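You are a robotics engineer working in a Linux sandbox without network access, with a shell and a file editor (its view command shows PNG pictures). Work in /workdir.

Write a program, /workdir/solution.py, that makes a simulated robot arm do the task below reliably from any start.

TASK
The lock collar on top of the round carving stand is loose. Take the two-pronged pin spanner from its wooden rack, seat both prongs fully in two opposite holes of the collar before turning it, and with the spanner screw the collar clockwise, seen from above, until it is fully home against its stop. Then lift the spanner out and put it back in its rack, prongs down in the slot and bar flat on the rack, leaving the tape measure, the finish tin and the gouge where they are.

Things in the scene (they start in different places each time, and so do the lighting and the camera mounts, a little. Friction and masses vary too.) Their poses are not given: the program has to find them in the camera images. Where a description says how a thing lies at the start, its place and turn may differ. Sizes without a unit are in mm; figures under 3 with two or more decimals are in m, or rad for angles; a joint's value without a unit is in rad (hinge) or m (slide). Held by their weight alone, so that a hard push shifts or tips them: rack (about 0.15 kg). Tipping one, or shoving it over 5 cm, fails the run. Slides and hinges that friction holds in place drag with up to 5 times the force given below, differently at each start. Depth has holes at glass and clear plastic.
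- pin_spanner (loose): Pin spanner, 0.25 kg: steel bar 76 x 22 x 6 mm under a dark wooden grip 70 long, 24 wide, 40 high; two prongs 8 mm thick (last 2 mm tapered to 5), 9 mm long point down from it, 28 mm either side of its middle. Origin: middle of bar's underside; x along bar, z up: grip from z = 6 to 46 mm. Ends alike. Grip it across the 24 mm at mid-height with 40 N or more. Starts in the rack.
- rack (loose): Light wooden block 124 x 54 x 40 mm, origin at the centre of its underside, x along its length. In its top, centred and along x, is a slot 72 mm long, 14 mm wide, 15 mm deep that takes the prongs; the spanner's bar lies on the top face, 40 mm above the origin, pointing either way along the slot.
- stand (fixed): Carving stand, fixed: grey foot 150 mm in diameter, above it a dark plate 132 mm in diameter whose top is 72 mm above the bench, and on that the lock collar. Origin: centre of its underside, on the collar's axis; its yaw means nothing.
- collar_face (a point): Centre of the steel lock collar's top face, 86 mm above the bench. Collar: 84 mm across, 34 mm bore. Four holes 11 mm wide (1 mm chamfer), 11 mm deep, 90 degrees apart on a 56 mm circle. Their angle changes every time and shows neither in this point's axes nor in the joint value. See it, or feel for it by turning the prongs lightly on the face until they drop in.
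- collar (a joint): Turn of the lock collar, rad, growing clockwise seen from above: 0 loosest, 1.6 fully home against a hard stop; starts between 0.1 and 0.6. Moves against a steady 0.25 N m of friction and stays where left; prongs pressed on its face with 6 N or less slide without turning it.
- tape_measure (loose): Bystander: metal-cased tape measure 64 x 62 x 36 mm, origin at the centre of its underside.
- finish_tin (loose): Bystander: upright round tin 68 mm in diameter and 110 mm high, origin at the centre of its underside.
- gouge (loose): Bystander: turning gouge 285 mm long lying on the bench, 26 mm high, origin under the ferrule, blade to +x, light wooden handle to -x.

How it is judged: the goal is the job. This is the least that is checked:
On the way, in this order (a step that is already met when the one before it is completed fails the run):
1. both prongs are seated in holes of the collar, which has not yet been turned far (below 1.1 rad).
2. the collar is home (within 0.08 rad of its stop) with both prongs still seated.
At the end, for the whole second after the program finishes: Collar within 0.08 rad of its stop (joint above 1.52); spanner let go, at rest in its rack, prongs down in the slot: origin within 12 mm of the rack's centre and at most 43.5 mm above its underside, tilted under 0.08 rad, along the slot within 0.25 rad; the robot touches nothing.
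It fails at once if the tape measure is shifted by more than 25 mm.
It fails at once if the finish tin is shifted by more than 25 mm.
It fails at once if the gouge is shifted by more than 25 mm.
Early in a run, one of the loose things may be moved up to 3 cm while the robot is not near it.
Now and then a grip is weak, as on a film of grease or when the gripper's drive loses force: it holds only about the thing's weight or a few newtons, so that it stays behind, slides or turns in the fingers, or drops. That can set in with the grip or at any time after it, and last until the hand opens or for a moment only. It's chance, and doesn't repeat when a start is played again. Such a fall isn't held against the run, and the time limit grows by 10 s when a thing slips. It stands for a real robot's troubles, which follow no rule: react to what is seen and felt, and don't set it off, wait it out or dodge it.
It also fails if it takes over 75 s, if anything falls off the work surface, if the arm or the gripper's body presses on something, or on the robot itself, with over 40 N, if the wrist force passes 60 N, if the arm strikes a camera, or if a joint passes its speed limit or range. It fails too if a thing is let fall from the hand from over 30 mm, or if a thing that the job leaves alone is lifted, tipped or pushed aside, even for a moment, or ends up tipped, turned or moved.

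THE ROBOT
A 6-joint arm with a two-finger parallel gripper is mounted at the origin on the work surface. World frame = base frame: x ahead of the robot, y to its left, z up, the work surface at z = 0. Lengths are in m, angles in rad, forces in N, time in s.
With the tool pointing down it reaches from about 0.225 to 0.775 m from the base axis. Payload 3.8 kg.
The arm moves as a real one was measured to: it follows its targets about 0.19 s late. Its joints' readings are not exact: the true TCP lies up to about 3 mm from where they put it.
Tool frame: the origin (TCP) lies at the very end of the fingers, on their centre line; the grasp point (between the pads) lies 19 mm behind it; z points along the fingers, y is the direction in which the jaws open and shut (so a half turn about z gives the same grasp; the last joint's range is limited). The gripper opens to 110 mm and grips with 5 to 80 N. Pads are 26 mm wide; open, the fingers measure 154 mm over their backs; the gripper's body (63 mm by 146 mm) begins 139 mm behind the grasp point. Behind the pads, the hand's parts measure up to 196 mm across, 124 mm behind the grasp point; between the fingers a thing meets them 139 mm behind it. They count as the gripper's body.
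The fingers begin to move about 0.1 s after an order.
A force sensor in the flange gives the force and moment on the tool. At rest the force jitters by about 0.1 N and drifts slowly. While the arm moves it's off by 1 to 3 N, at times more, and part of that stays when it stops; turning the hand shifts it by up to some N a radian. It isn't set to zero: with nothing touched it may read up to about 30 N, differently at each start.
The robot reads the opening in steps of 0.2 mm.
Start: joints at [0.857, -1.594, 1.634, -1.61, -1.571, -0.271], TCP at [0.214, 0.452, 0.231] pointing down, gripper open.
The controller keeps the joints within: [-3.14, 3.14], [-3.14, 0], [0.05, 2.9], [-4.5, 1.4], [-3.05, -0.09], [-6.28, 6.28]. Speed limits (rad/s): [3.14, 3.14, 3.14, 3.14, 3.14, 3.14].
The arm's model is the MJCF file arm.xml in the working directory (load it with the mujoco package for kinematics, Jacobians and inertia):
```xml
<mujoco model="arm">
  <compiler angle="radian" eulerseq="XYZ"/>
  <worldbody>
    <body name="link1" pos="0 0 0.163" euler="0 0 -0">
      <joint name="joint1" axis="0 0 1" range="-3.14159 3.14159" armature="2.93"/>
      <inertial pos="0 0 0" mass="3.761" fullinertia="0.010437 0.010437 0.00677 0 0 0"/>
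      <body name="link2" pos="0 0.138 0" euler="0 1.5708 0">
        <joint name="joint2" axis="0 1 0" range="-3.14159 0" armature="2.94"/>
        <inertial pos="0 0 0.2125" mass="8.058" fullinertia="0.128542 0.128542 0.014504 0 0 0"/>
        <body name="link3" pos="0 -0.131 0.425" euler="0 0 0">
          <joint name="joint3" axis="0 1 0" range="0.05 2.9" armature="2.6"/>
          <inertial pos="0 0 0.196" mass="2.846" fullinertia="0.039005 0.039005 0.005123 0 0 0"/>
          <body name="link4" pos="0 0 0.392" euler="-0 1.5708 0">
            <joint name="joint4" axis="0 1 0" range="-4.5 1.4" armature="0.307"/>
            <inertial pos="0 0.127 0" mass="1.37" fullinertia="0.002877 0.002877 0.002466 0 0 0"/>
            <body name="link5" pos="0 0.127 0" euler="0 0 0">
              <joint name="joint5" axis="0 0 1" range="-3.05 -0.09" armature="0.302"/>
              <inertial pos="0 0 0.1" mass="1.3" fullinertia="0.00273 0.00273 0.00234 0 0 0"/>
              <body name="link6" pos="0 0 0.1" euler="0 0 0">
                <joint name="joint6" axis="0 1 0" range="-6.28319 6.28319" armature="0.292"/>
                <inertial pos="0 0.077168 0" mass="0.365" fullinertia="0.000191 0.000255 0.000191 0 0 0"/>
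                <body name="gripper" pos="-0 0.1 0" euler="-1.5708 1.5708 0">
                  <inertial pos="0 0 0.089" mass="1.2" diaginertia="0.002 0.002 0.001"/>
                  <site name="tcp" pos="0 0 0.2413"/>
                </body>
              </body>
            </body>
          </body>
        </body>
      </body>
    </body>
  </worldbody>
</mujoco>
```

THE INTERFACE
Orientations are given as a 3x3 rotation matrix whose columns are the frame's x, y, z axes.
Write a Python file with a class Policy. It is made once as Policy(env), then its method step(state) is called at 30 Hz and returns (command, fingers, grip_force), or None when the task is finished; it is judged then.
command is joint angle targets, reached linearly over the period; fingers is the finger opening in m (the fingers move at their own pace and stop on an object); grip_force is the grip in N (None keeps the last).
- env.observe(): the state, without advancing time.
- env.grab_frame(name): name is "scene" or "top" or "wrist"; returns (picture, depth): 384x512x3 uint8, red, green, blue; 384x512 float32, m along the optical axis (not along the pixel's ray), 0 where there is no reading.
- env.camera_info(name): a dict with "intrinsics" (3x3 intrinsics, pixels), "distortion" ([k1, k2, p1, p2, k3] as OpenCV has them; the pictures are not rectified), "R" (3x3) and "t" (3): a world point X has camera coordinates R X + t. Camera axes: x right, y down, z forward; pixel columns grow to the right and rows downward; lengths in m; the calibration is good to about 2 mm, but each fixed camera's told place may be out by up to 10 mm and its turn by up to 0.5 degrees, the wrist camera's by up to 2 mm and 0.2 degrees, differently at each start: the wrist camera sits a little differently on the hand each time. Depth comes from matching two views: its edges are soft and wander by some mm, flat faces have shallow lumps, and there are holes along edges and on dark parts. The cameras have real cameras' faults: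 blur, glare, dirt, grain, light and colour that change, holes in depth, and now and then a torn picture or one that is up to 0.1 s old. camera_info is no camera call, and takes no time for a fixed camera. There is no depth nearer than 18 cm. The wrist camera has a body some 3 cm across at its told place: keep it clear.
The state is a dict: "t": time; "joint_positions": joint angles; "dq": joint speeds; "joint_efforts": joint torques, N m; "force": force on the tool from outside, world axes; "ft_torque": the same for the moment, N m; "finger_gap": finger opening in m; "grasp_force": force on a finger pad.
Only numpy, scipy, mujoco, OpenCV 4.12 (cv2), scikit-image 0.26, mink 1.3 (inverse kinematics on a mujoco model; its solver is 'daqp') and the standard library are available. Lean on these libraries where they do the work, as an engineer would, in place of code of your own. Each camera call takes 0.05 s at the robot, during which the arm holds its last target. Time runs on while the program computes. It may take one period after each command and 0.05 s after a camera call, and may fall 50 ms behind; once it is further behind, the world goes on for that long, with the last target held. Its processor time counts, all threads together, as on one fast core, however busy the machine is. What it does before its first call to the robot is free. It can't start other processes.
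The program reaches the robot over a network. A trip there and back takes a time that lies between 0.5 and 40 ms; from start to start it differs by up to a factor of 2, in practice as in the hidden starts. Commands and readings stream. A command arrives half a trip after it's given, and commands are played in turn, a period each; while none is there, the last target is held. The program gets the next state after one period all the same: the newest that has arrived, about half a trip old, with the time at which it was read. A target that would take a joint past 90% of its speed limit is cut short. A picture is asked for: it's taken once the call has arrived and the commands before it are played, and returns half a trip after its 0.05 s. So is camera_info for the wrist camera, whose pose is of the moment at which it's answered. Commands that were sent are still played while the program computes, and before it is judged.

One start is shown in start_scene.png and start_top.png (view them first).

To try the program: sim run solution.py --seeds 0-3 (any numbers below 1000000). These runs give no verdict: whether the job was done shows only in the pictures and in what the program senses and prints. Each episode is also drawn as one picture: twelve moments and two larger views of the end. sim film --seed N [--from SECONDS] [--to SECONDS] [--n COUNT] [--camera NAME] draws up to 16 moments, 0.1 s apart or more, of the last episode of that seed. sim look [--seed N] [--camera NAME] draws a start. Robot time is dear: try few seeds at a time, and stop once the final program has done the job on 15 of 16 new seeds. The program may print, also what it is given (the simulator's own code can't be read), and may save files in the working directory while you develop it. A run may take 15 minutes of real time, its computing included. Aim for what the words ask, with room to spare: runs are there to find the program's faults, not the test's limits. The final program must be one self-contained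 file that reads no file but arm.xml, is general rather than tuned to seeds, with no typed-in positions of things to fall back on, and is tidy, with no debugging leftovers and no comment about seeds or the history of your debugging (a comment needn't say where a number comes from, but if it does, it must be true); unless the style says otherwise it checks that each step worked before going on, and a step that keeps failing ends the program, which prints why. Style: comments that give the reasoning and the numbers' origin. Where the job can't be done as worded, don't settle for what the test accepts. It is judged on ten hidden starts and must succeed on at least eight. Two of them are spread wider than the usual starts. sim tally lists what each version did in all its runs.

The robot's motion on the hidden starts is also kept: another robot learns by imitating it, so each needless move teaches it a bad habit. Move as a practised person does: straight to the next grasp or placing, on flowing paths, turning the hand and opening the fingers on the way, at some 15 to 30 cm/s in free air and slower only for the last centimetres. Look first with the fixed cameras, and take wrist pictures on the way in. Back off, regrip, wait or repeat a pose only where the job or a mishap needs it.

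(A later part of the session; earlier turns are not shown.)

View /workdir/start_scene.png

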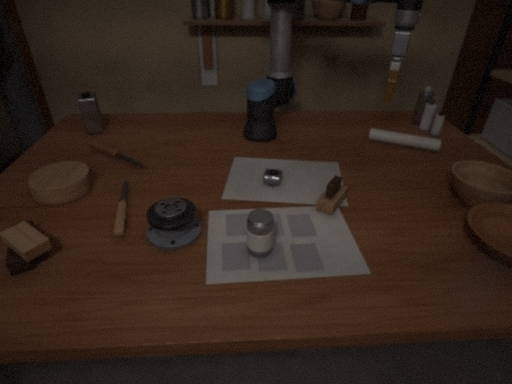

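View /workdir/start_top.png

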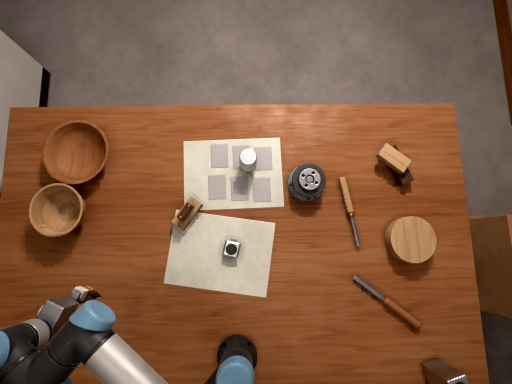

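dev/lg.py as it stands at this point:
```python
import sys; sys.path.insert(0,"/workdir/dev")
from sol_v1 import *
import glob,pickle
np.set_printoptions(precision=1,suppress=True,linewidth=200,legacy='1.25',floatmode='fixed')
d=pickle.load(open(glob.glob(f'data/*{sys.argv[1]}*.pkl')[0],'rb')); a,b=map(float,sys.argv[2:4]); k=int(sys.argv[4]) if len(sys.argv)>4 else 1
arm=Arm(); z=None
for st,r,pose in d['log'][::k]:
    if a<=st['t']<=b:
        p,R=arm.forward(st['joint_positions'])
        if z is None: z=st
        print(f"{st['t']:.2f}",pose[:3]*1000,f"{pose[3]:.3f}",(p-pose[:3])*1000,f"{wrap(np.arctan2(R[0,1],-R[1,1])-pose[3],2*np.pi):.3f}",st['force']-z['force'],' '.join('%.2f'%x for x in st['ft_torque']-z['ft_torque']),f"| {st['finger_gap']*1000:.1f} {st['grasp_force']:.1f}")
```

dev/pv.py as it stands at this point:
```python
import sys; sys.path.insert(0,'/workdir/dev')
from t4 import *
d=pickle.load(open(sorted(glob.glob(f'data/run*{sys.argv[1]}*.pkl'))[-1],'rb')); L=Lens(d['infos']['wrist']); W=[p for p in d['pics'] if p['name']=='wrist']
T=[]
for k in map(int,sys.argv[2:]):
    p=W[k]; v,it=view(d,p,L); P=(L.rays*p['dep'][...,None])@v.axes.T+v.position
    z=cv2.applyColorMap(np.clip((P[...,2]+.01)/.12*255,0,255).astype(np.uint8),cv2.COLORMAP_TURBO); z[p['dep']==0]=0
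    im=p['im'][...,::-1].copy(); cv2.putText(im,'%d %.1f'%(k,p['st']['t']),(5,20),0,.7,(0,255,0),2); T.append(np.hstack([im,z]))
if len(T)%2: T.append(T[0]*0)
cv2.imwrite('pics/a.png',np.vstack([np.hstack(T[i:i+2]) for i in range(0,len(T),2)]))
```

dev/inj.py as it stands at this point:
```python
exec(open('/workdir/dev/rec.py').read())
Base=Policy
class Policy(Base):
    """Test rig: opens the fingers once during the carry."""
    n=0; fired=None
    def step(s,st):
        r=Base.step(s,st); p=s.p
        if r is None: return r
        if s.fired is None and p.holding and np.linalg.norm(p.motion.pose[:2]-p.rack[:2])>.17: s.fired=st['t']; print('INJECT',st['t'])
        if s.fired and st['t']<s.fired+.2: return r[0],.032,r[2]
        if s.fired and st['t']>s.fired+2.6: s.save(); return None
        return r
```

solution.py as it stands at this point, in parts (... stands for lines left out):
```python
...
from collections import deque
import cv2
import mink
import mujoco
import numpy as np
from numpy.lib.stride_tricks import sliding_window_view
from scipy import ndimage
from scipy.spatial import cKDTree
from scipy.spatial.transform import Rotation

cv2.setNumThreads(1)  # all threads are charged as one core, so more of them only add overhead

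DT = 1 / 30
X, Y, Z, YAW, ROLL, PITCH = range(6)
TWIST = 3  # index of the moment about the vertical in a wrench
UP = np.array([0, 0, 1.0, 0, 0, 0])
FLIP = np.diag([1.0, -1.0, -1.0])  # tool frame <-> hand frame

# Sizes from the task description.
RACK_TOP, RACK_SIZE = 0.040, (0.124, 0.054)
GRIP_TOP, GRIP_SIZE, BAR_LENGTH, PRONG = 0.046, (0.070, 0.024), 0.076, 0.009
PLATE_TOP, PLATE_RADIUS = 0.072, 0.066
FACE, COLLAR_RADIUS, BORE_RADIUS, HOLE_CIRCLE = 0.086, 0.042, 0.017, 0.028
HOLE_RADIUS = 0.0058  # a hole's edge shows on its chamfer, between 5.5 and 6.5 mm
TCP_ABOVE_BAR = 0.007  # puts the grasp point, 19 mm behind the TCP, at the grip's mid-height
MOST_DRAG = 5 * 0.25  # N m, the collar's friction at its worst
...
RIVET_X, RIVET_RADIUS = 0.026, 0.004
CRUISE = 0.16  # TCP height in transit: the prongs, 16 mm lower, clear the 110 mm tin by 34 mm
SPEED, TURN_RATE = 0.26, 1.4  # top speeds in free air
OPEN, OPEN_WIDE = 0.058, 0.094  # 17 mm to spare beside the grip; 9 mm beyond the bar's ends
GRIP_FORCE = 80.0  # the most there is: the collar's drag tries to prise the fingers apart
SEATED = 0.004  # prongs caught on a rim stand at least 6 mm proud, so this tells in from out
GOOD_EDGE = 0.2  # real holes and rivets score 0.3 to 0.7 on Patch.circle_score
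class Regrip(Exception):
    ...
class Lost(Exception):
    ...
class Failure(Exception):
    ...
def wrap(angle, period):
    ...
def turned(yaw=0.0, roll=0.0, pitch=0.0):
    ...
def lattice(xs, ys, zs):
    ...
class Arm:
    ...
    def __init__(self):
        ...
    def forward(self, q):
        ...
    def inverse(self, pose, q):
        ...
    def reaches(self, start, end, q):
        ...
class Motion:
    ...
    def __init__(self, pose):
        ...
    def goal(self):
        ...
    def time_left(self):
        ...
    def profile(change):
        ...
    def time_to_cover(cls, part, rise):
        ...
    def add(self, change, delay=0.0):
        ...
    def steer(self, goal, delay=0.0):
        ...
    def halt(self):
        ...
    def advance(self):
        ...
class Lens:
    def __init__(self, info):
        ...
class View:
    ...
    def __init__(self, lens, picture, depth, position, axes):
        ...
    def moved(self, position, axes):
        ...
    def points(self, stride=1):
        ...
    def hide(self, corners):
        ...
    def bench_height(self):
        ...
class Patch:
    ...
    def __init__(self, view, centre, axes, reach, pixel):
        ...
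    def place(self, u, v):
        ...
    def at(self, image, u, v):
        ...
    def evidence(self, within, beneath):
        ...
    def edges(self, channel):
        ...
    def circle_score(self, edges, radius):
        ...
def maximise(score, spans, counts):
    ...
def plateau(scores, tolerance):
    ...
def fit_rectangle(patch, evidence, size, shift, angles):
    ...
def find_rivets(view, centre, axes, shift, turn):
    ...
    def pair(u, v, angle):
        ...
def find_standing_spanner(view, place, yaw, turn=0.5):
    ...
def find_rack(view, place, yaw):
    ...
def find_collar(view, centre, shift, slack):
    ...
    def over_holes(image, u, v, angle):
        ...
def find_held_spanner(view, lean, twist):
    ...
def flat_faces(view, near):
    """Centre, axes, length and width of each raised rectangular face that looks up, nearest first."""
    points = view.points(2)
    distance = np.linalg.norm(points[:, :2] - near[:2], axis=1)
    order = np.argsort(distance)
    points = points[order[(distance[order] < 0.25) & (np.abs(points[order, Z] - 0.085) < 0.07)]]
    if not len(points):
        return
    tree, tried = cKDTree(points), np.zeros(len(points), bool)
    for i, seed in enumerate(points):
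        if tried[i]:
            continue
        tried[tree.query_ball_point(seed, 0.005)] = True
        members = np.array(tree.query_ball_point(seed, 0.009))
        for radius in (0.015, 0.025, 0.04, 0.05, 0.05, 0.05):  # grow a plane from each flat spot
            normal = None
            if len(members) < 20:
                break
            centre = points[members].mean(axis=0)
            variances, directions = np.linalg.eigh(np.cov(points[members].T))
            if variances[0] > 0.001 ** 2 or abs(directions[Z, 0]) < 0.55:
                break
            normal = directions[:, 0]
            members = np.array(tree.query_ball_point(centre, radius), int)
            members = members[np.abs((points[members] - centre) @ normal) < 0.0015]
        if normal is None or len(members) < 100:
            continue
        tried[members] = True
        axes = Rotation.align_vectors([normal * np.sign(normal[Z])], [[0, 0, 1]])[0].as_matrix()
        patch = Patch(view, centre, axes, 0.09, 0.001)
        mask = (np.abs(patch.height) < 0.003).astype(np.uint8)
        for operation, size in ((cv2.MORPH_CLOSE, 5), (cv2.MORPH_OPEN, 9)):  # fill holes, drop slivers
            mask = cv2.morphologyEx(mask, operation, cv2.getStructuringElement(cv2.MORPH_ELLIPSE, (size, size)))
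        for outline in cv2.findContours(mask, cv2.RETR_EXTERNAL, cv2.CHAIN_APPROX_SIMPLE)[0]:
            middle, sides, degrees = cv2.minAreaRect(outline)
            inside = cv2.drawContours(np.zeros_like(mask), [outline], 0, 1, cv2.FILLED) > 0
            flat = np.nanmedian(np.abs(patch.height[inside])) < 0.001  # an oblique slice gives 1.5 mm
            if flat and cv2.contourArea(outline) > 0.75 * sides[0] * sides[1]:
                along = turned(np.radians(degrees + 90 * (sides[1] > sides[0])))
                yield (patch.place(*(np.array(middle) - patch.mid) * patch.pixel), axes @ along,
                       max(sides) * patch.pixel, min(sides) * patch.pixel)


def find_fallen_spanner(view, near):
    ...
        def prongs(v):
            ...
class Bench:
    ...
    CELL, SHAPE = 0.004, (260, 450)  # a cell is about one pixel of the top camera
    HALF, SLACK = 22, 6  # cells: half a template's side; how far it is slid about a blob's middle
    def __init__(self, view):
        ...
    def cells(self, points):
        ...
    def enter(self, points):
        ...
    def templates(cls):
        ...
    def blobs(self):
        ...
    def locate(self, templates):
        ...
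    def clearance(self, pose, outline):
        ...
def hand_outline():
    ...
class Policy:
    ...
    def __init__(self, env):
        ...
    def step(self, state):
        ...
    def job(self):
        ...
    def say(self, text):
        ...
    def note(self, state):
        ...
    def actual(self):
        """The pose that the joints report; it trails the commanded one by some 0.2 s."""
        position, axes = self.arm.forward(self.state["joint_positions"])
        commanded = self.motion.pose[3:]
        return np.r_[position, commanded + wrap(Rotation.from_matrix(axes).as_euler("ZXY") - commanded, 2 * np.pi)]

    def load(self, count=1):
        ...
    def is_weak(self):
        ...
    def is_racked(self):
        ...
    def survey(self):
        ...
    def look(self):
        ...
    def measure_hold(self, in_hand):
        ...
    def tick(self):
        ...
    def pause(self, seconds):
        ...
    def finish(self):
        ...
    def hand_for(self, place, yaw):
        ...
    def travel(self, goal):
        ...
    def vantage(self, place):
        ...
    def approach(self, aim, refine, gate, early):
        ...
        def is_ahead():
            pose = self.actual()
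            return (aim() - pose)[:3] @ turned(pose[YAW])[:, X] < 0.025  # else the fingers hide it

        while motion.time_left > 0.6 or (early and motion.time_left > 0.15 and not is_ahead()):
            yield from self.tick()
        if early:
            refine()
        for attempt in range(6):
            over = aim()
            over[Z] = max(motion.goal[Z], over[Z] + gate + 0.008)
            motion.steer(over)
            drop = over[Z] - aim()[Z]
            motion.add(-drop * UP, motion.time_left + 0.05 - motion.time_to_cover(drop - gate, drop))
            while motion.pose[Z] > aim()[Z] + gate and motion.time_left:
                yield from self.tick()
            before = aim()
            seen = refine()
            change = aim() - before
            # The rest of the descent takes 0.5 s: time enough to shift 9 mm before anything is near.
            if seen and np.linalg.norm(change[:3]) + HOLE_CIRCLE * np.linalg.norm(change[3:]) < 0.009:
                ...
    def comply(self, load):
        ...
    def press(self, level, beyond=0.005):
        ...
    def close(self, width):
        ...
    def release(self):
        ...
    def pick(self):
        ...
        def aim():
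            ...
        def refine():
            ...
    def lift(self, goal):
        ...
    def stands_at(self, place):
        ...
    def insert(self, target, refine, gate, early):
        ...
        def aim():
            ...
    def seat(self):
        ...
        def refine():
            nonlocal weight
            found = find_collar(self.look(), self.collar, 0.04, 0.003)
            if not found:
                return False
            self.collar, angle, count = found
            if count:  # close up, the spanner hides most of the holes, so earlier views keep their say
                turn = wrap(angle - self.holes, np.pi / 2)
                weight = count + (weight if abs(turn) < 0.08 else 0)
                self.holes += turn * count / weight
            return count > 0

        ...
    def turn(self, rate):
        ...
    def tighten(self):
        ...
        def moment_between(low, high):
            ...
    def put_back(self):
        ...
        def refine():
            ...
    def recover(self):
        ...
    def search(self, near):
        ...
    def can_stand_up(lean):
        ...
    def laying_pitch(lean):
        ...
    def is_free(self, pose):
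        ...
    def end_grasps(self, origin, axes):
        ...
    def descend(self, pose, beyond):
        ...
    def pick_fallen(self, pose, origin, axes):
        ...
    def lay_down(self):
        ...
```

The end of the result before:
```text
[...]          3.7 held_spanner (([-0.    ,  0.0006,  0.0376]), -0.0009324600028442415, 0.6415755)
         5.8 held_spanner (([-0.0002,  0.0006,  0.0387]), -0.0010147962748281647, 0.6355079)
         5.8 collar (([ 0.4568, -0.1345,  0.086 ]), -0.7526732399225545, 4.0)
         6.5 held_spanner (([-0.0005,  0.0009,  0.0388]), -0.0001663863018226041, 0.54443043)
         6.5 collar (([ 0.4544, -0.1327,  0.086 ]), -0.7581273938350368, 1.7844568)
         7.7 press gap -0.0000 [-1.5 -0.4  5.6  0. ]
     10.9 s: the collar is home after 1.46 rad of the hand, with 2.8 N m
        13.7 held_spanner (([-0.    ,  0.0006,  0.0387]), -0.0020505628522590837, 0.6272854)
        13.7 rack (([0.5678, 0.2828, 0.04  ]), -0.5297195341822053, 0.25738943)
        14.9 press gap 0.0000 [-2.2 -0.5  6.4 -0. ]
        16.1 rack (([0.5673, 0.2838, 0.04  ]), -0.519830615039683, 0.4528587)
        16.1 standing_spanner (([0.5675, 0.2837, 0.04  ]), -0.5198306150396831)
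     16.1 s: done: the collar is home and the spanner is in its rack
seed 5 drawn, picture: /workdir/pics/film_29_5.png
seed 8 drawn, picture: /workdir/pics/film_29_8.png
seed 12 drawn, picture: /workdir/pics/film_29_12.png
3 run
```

```bash
cd /workdir; python - <<'E'
s=open('solution.py').read()
s=s.replace("""        tried[members] = True
        axes = Rotation.align""","""        tried |= (np.linalg.norm(points - centre, axis=1) < 0.05) & (np.abs((points - centre) @ normal) < 0.004)
        if abs(normal[Z]) > np.cos(0.05):  # level, but for the lumps in the depth
            normal = UP[:3]
        axes = Rotation.align""")
s=s.replace("""            self.collar, angle, count = found
""","""            centre, angle, count = found
            # On the move, an old picture puts the collar too far ahead, by up to 0.1 s of travel.
            # That is more than the fixed camera's error, so a surprise of that kind is not believed.
            travel = (self.motion.pose - self.actual())[:3] * [1, 1, 0] * 0.1 / LAG
            if np.linalg.norm(travel) > 0.008:
                centre -= travel * np.clip((centre - self.collar) @ travel / (travel @ travel), 0, 1)
            self.collar = centre
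""")
s=s.replace("""DT = 1 / 30
""","""DT = 1 / 30
LAG = 0.23  # from a command to the reading that shows it: the arm's 0.19 s, a period and the network
""")
s=s.replace("""            # The rest of the descent takes 0.5 s: time enough to shift 9 mm before anything is near.
            if seen and np.linalg.norm(change[:3]) + HOLE_CIRCLE * np.linalg.norm(change[3:]) < 0.009:""","""            # The rest of the descent leaves time to shift this far before anything is near.
            if seen and np.linalg.norm(change[:3]) + HOLE_CIRCLE * np.linalg.norm(change[3:]) < 0.006 + gate / 7:""")
s=s.replace("it trails the commanded one by some 0.2 s.","it trails the commanded one by LAG.")
open('solution.py','w').write(s)
E
cat > dev/inj.py <<'E'
exec(open('/workdir/dev/rec.py').read())
Base=Policy
class Policy(Base):
    """Test rig: opens the fingers once during a carry."""
    fired=None; rng=None
    def step(s,st):
        r=Base.step(s,st); p=s.p
        if s.rng is None:
            s.rng=np.random.default_rng(int(abs(st['force'][0])*1e4)); s.back=s.rng.random()<.5; s.frac=s.rng.uniform(.05,1.0)
        if r is None: return r
        a,b=(p.collar,p.rack) if s.back else (p.rack,p.collar)
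        if s.fired is None and p.holding and p.home==s.back and np.linalg.norm(p.actual()[:2]-a[:2])>s.frac*np.linalg.norm((a-b)[:2])-.004:
            s.fired=st['t']; print('INJECT',st['t'],s.back,s.frac)
        if s.fired and st['t']<s.fired+.17: return r[0],.032,r[2]
        return r
E
sim run dev/inj.py --seeds 20-23 2>&1 | tee logs/c.txt | awk '/^seed|peaks|LOG/{print;on=0;next} /INJECT/{on=1} on'
```

```text
seed 20: ran (15.11 s, 0.27 s of it while the program computed)
  peaks (forces smoothed over 0.04 s; joint_speed as a share of its limit): {'wrist_N': 4.84, 'joint_speed': 0.47}
    LOG run_219662_646
    INJECT 5.675 False 0.9211225154173129
         6.1 held_spanner (([-0.0021,  0.    , -0.008 ]), -0.008235541830499587, -0.04620767)
         6.1 collar (([ 0.5969, -0.1631,  0.086 ]), -0.6872233929727672, 1.9702884)
         6.2 held_spanner (([-0.0067,  0.    , -0.0322]), 0.0419779429274755, 0.19999044)
         6.2 collar (([ 0.5955, -0.164 ,  0.086 ]), -0.7581273938350369, 1.6069915)
         6.3 held_spanner (([-0.0055, -0.0073, -0.0436]), 0.013999295393798048, 0.28329128)
         6.3 collar (([ 0.5971, -0.1636,  0.086 ]), -0.6872233929727672, 1.920267)
         6.4 held_spanner (([-0.006 , -0.0066, -0.0401]), 0.0071390517666542, 0.272657)
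         6.4 collar (([ 0.5967, -0.1631,  0.086 ]), -0.681769239060285, 1.7245216)
         6.4 press gap -0.0473 [ 0.2  0.3 -0.3 -0. ]
      6.4 s: the spanner has slid in the fingers; taking a new hold
         6.8 standing_spanner None
         6.9 standing_spanner None
      6.9 s: the spanner is not standing between the fingers; looking for it
         8.8 standing_spanner None
         8.8 standing_spanner None
         8.8 fallen_spanner (([ 0.692 , -0.2025,  0.0109]), ([[ 0.272 , -0.    ,  0.9623], [ 0.9623,  0.    , -0.272 ], [ 0.    ,  1.    ,  0.    ]]))
        10.1 standing_spanner None
        10.1 standing_spanner None
        10.1 fallen_spanner (([ 0.6925, -0.2044,  0.0114]), ([[ 0.2747, -0.    ,  0.9615], [ 0.9615,  0.    , -0.2747], [ 0.    ,  1.    ,  0.    ]]))
       descend [ 0.7146 -0.2107  0.0034 -3.4199  0.     -0.    ] clear 0.003416033362318631
        13.4 press gap 0.0008 [-0.  -0.4  0.8  0. ]
     13.8 s: giving up: there is no open place to lay the spanner down
seed 21: ran (44.73 s, 0.42 s of it while the program computed)
  peaks (forces smoothed over 0.04 s; joint_speed as a share of its limit): {'wrist_N': 12.44, 'joint_speed': 0.56}
    LOG run_219663_534
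    INJECT 12.175 True 0.47622961155436483
     12.6 s: the spanner has left the fingers; looking for it
        14.3 standing_spanner None
        14.3 standing_spanner None
        14.3 fallen_spanner (([0.5212, 0.0026, 0.0117]), ([[-0.8575, -0.    , -0.5145], [ 0.5145, -0.    , -0.8575], [ 0.    , -1.    ,  0.    ]]))
        15.3 standing_spanner None
        15.3 standing_spanner None
        15.3 fallen_spanner (([0.5212, 0.0045, 0.0111]), ([[-0.8624, -0.    , -0.5062], [ 0.5062, -0.    , -0.8624], [ 0.    , -1.    ,  0.    ]]))
       descend [ 0.5096 -0.0153  0.0031 -2.1016 -0.     -0.    ] clear 0.003113354078021976
        18.9 press gap 0.0009 [-0.2  0.4  0.3 -0. ]
       descend [ 0.4257  0.1125  0.004  -1.3016  0.      0.    ] clear 0.003971841576226402
        22.8 press gap -0.0009 [-1.2 -0.   6.5  0. ]
        25.4 standing_spanner None
        25.4 standing_spanner None
        25.4 fallen_spanner (([0.4216, 0.134 , 0.0098]), ([[ 0.9656, -0.0193,  0.2593], [ 0.26  ,  0.0676, -0.9632], [ 0.0011,  0.9975,  0.0703]]))
       descend [ 0.4276  0.1118  0.0034 -1.3078  0.0011 -0.    ] clear 0.0033636701824493885
        27.9 press gap 0.0010 [-0.4 -0.2  0.   0. ]
       descend [ 0.4034  0.1502  0.004  -1.3078  0.      0.0703] clear 0.0030714545780184763
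        31.3 press gap 0.0010 [-0.9  0.9  3.7  0. ]
        33.9 standing_spanner None
        33.9 standing_spanner None
        33.9 fallen_spanner (([0.3984, 0.172 , 0.0112]), ([[ 0.9578, -0.    ,  0.2873], [ 0.2873,  0.    , -0.9578], [ 0.    ,  1.    ,  0.    ]]))
       descend [ 0.405   0.15    0.0112 -4.4209  0.     -0.76  ] clear 0.002271338358852914
        38.6 press gap 0.0008 [ 0.4  0.  -0.   0. ]
        40.4 held_spanner (([-0.0166,  0.0014,  0.0173]), 0.7437570888637474, 0.43928865)
        40.4 rack (([ 0.4952, -0.0782,  0.04  ]), -3.5993703475698755, 0.7766641)
        41.1 held_spanner (([-0.0166,  0.0014,  0.0174]), 0.753729101528908, 0.47478393)
        41.1 rack (([ 0.4939, -0.0787,  0.04  ]), -3.6079533988513606, 0.2503845)
        42.3 press gap 0.0004 [-0.6  1.1  6.8 -0.3]
        43.4 rack (([ 0.496 , -0.0764,  0.04  ]), -3.6108503696321987, 0.4711974)
        43.4 standing_spanner (([ 0.4945, -0.0791,  0.04  ]), -3.594084838320094)
     43.4 s: done: the collar is home and the spanner is in its rack
seed 22: ran (26.35 s, 0.27 s of it while the program computed)
  peaks (forces smoothed over 0.04 s; joint_speed as a share of its limit): {'wrist_N': 21.83, 'joint_speed': 0.48}
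    LOG run_219663_665
    INJECT 12.9833 True 0.35053609088471366
     13.4 s: the spanner has left the fingers; looking for it
        15.6 standing_spanner None
        15.6 standing_spanner None
        15.6 fallen_spanner (([ 0.554 , -0.0043,  0.0082]), ([[ 0.609 , -0.3655,  0.704 ], [ 0.7932,  0.2838, -0.5388], [-0.0029,  0.8865,  0.4627]]))
        16.7 standing_spanner None
        16.7 standing_spanner None
        16.7 fallen_spanner (([ 0.5525, -0.006 ,  0.0081]), ([[ 0.606 , -0.3643,  0.7071], [ 0.7954,  0.2692, -0.543 ], [ 0.0074,  0.8915,  0.4529]]))
       descend [ 0.5676 -0.0175  0.0107 -3.7927 -0.0074 -0.19  ] clear 0.007780365862632587
        20.0 press gap 0.0008 [0.1 0.  0.1 0. ]
        21.8 held_spanner (([-0.0174,  0.001 ,  0.0217]), 0.9201155795943201, 0.53837436)
        21.8 rack (([0.5191, 0.0503, 0.04  ]), -2.6620381482965088, 0.41316074)
        22.3 held_spanner (([-0.0175,  0.001 ,  0.0217]), 0.9125794275994937, 0.6013278)
        22.3 rack (([0.5218, 0.0536, 0.04  ]), -2.682398908332478, 0.44185546)
        23.9 press gap -0.0005 [-0.4  0.3  4.9 -0.2]
        25.0 rack (([0.5186, 0.0555, 0.04  ]), -2.687297572939242, 0.43969795)
        25.0 standing_spanner (([0.521 , 0.0561, 0.04  ]), -2.687297572939242)
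     25.0 s: done: the collar is home and the spanner is in its rack
seed 23: ran (53.19 s, 0.43 s of it while the program computed)
  peaks (forces smoothed over 0.04 s; joint_speed as a share of its limit): {'wrist_N': 9.08, 'joint_speed': 0.48}
    LOG run_219662_496
    INJECT 14.125 True 0.3952321020627537
     14.6 s: the spanner has left the fingers; looking for it
        16.3 standing_spanner None
        16.3 standing_spanner None
        16.3 fallen_spanner (([ 0.6639, -0.0335,  0.0111]), ([[-0.8352, -0.    ,  0.55  ], [ 0.55  , -0.    ,  0.8352], [ 0.    ,  1.    ,  0.    ]]))
        17.4 standing_spanner None
        17.4 standing_spanner None
        17.4 fallen_spanner (([ 0.6646, -0.0331,  0.0109]), ([[-0.8427, -0.    ,  0.5384], [ 0.5384, -0.    ,  0.8427], [ 0.    ,  1.    ,  0.    ]]))
       descend [ 0.6781 -0.012   0.0131 -2.1393  0.     -0.76  ] clear 0.004100484230381634
        20.9 press gap 0.0008 [ 0.2 -0.3  0.8  0. ]
     21.2 s: the fingers have not closed on the spanner; looking for it
        24.0 standing_spanner None
        24.0 standing_spanner None
        24.0 fallen_spanner (([ 0.6636, -0.0335,  0.0107]), ([[-0.8288, -0.    ,  0.5595], [ 0.5595, -0.    ,  0.8288], [ 0.    ,  1.    ,  0.    ]]))
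       descend [ 0.6776 -0.0128  0.0129 -2.1645  0.     -0.76  ] clear 0.003950928011564462
        27.0 press gap 0.0008 [0.2 0.3 0.3 0. ]
     27.3 s: the fingers have not closed on the spanner; looking for it
        30.1 standing_spanner None
        30.1 standing_spanner None
        30.1 fallen_spanner (([ 0.6643, -0.0345,  0.0107]), ([[-0.8321, -0.    ,  0.5547], [ 0.5547, -0.    ,  0.8321], [ 0.    ,  1.    ,  0.    ]]))
       descend [ 0.6782 -0.0136  0.0129 -2.1588  0.     -0.76  ] clear 0.003966922167926731
        33.1 press gap 0.0009 [-0.  -0.2  0.4 -0. ]
     33.4 s: the fingers have not closed on the spanner; looking for it
        36.2 standing_spanner None
        36.2 standing_spanner None
        36.2 fallen_spanner (([ 0.6651, -0.0352,  0.0108]), ([[-0.8427, -0.    ,  0.5384], [ 0.5384, -0.    ,  0.8427], [ 0.    ,  1.    ,  0.    ]]))
       descend [ 0.6786 -0.0141  0.0129 -2.1393  0.     -0.76  ] clear 0.003985651000540429
        39.2 press gap 0.0008 [ 0.3 -0.3  0.4 -0. ]
     39.5 s: the fingers have not closed on the spanner; looking for it
        42.3 standing_spanner None
        42.3 standing_spanner None
        42.3 fallen_spanner (([ 0.6647, -0.0343,  0.0109]), ([[-0.8175, -0.    ,  0.576 ], [ 0.576 , -0.    ,  0.8175], [ 0.    ,  1.    ,  0.    ]]))
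       descend [ 0.6792 -0.0138  0.0131 -2.1846  0.     -0.76  ] clear 0.004128861083375497
        45.2 press gap 0.0007 [ 0.1 -0.1  0.7 -0. ]
     45.6 s: the fingers have not closed on the spanner; looking for it
        48.3 standing_spanner None
        48.3 standing_spanner None
        48.3 fallen_spanner (([ 0.6651, -0.0363,  0.0108]), ([[-0.8321, -0.    ,  0.5547], [ 0.5547, -0.    ,  0.8321], [ 0.    ,  1.    ,  0.    ]]))
       descend [ 0.679  -0.0154  0.013  -2.1588  0.     -0.76  ] clear 0.0040007710382758705
        51.3 press gap 0.0007 [ 0.   0.   0.3 -0. ]
     51.6 s: the fingers have not closed on the spanner; looking for it
     51.9 s: giving up: the spanner keeps getting away
seed 20 drawn, picture: /workdir/pics/film_33_20.png
seed 21 drawn, picture: /workdir/pics/film_33_21.png
seed 22 drawn, picture: /workdir/pics/film_33_22.png
seed 23 drawn, picture: /workdir/pics/film_33_23.png
```

```bash
cd /workdir; python dev/lg.py 219662_496 20.8 21.4;  python dev/lg.py 219663_534 38.5 39.2; python dev/pv.py 219662_496 -1 -2 >/dev/null; cat > dev/mp.py <<'E'
import pickle,glob,cv2,numpy as np,sys
T=[]
for f in sys.argv[1:]:
    m=pickle.load(open(glob.glob(f'data/*{f}.pkl')[0],'rb'))['map'][80:240,125:325][::-1,::-1]
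    z=cv2.applyColorMap(np.clip(m/.06*255,0,255).astype(np.uint8),cv2.COLORMAP_TURBO); T.append(cv2.resize(z,None,fx=3.4,fy=3.4,interpolation=0))
cv2.imwrite('pics/b.png',np.hstack(T))
E
python dev/mp.py 219662_646 219663_534 219662_496
```

View /workdir/pics/b.png

View /workdir/pics/film_33_21.png

```text
20.80 [678.1 -12.0  12.7] -2.139 [0.0 0.0 2.1] 0.000 [0.0 0.0 0.0] 0.00 0.00 0.00 | 93.9 0.0
20.83 [678.1 -12.0  12.6] -2.139 [-0.0 -0.0  1.9] -0.000 [-0.2 -0.2 -0.2] -0.00 0.00 0.00 | 93.9 0.0
20.87 [678.1 -12.0  12.4] -2.139 [-0.0  0.0  1.7] 0.000 [-0.3 -0.5  0.4] -0.00 0.01 0.00 | 93.9 0.0
20.90 [678.1 -12.0  12.8] -2.139 [-0.0 -0.0  1.0] -0.000 [ 0.2 -0.5  0.1] 0.00 0.02 0.00 | 93.9 0.0
20.93 [678.1 -12.0  12.8] -2.139 [-0.0 -0.0  0.8] -0.000 [ 0.1 -0.2  0.2] 0.00 0.01 0.00 | 93.9 0.0
20.97 [678.1 -12.0  12.8] -2.139 [-0.0 -0.0  0.5] -0.000 [-0.2 -0.5 -0.1] -0.01 0.01 0.01 | 93.9 0.0
21.00 [678.1 -12.0  12.8] -2.139 [-0.0  0.0  0.3] 0.000 [ 0.3 -0.4  0.0] 0.00 0.01 0.01 | 93.9 0.0
21.03 [678.1 -12.0  12.8] -2.139 [-0.0  0.0  0.2] -0.000 [ 0.1 -0.2  0.2] 0.00 0.01 -0.00 | 93.9 0.0
21.07 [678.1 -12.0  12.8] -2.139 [-0.0 -0.0  0.1] -0.000 [-0.1 -0.5  0.3] 0.00 0.01 0.01 | 91.2 0.0
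21.10 [678.1 -12.0  12.8] -2.139 [-0.0  0.0  0.0] -0.000 [ 0.4 -0.6  0.0] -0.00 0.01 0.00 | 86.8 0.0
21.13 [678.1 -12.0  12.8] -2.139 [ 0.0 -0.0  0.0] -0.000 [-0.0 -0.5  0.1] -0.01 0.01 0.01 | 81.6 0.0
21.17 [678.1 -12.0  12.8] -2.139 [-0.0 -0.0  0.0] -0.000 [-0.1 -0.7  0.4] 0.00 0.02 0.00 | 76.0 0.0
21.20 [678.1 -12.0  12.8] -2.139 [ 0.0 -0.0  0.0] 0.000 [ 2.0 -1.9 -0.2] -0.21 -0.59 0.62 | 70.2 1.3
21.23 [678.1 -12.0  12.8] -2.139 [0.0 0.0 0.0] -0.000 [-0.5 -0.1  0.2] 0.02 0.12 -0.13 | 64.9 75.3
21.27 [678.1 -12.0  12.8] -2.139 [-0.0  0.0 -0.0] -0.000 [-0.4 -0.2  0.4] -0.02 0.16 -0.16 | 63.5 80.0
21.30 [678.1 -12.0  12.8] -2.139 [-0.0  0.0  0.0] -0.000 [-0.4 -0.4  0.6] -0.02 0.16 -0.15 | 63.4 80.0
21.33 [678.1 -12.0  12.8] -2.139 [-0.0  0.0  0.0] -0.000 [-0.4 -0.2  0.3] -0.02 0.16 -0.16 | 63.4 80.0
21.37 [678.1 -12.0  12.8] -2.139 [-0.0 -0.0  0.0] -0.000 [-0.6  0.1  0.6] -0.03 0.16 -0.15 | 63.4 80.0
21.40 [678.1 -12.0  12.8] -2.139 [-0.0  0.0  0.0] -0.000 [ 0.5 -0.7  0.2] -0.06 -0.06 0.10 | 68.4 4.9
38.52 [405.0 150.0  10.6] -4.421 [-0.0  0.0  2.3] 0.000 [0.0 0.0 0.0] 0.00 0.00 0.00 | 93.9 0.0
38.56 [405.0 150.0  10.4] -4.421 [-0.0 -0.0  2.0] 0.000 [-0.2  0.2  0.2] -0.00 -0.00 0.01 | 93.9 0.0
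38.59 [405.0 150.0  11.1] -4.421 [-0.0 -0.0  1.0] -0.000 [-0.0 -0.1 -0.1] -0.01 0.01 0.00 | 93.9 0.0
38.62 [405.0 150.0  11.1] -4.421 [-0.0  0.0  0.7] -0.000 [ 0.3 -0.0 -0.1] -0.00 0.00 0.01 | 93.9 0.0
38.66 [405.0 150.0  11.1] -4.421 [ 0.0 -0.0  0.4] 0.000 [-0.0  0.1 -0.1] 0.00 -0.00 0.01 | 93.9 0.0
38.69 [405.0 150.0  11.1] -4.421 [-0.0 -0.0  0.2] -0.000 [ 0.2 -0.2 -0.2] -0.02 0.00 0.01 | 93.9 0.0
38.73 [405.0 150.0  11.1] -4.421 [-0.0  0.0  0.0] 0.000 [-0.0  0.1  0.3] -0.01 -0.00 0.01 | 93.5 0.0
38.76 [405.0 150.0  11.1] -4.421 [-0.0  0.0 -0.0] -0.000 [-0.1  0.1  0.1] -0.00 -0.01 0.01 | 90.1 0.0
38.79 [405.0 150.0  11.1] -4.421 [ 0.0  0.0 -0.0] -0.000 [-0.3 -0.2  0.4] 0.01 -0.01 0.01 | 85.4 0.0
38.83 [405.0 150.0  11.1] -4.421 [ 0.0  0.0 -0.0] -0.000 [-0.3 -0.0  0.3] 0.00 -0.00 0.00 | 80.1 0.0
38.86 [405.0 150.0  11.1] -4.421 [-0.0  0.0 -0.0] 0.000 [ 0.0 -0.0  0.0] -0.00 -0.01 0.01 | 74.5 0.0
38.89 [405.0 150.0  11.1] -4.421 [-0.1 -0.0 -0.0] 0.000 [5.2 4.3 0.6] 0.80 -0.90 -1.10 | 68.7 13.9
38.92 [405.0 150.0  11.1] -4.421 [-0.0  0.0 -0.1] -0.000 [-0.0 -0.2  0.1] -0.01 -0.01 -0.02 | 67.2 79.8
38.96 [405.0 150.0  11.2] -4.421 [-0.0  0.0 -0.2] 0.000 [ 0.0  0.1 -0.1] -0.05 -0.00 -0.00 | 67.2 79.8
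38.99 [405.0 150.0  11.7] -4.421 [-0.0  0.0 -0.7] 0.000 [ 0.2 -0.2 -0.0] -0.05 -0.00 -0.00 | 67.2 79.8
39.02 [405.0 150.0  12.5] -4.421 [ 0.0 -0.0 -1.5] -0.000 [ 0.1  0.5 -0.3] -0.07 -0.03 -0.02 | 67.2 79.8
39.06 [405.0 150.0  14.0] -4.421 [-0.0 -0.0 -3.0] -0.000 [-0.1  0.2 -0.9] -0.16 -0.11 -0.07 | 67.2 79.8
39.09 [405.0 150.0  16.3] -4.421 [-0.0 -0.0 -5.2] 0.000 [-0.0  0.4 -1.7] -0.38 -0.15 -0.03 | 67.2 79.8
39.12 [405.0 150.0  19.5] -4.421 [-0.1 -0.0 -8.3] 0.000 [-0.0 -0.0 -2.9] -0.67 -0.20 0.02 | 67.2 79.8
39.16 [405.0 150.0  23.6] -4.421 [ -0.2  -0.1 -12.2] 0.000 [-0.2 -0.0 -2.9] -0.68 -0.21 0.02 | 67.2 79.8
39.19 [405.0 150.0  28.7] -4.421 [ -0.2  -0.0 -16.8] 0.000 [-0.1 -0.1 -2.6] -0.70 -0.21 0.02 | 67.2 79.8
```

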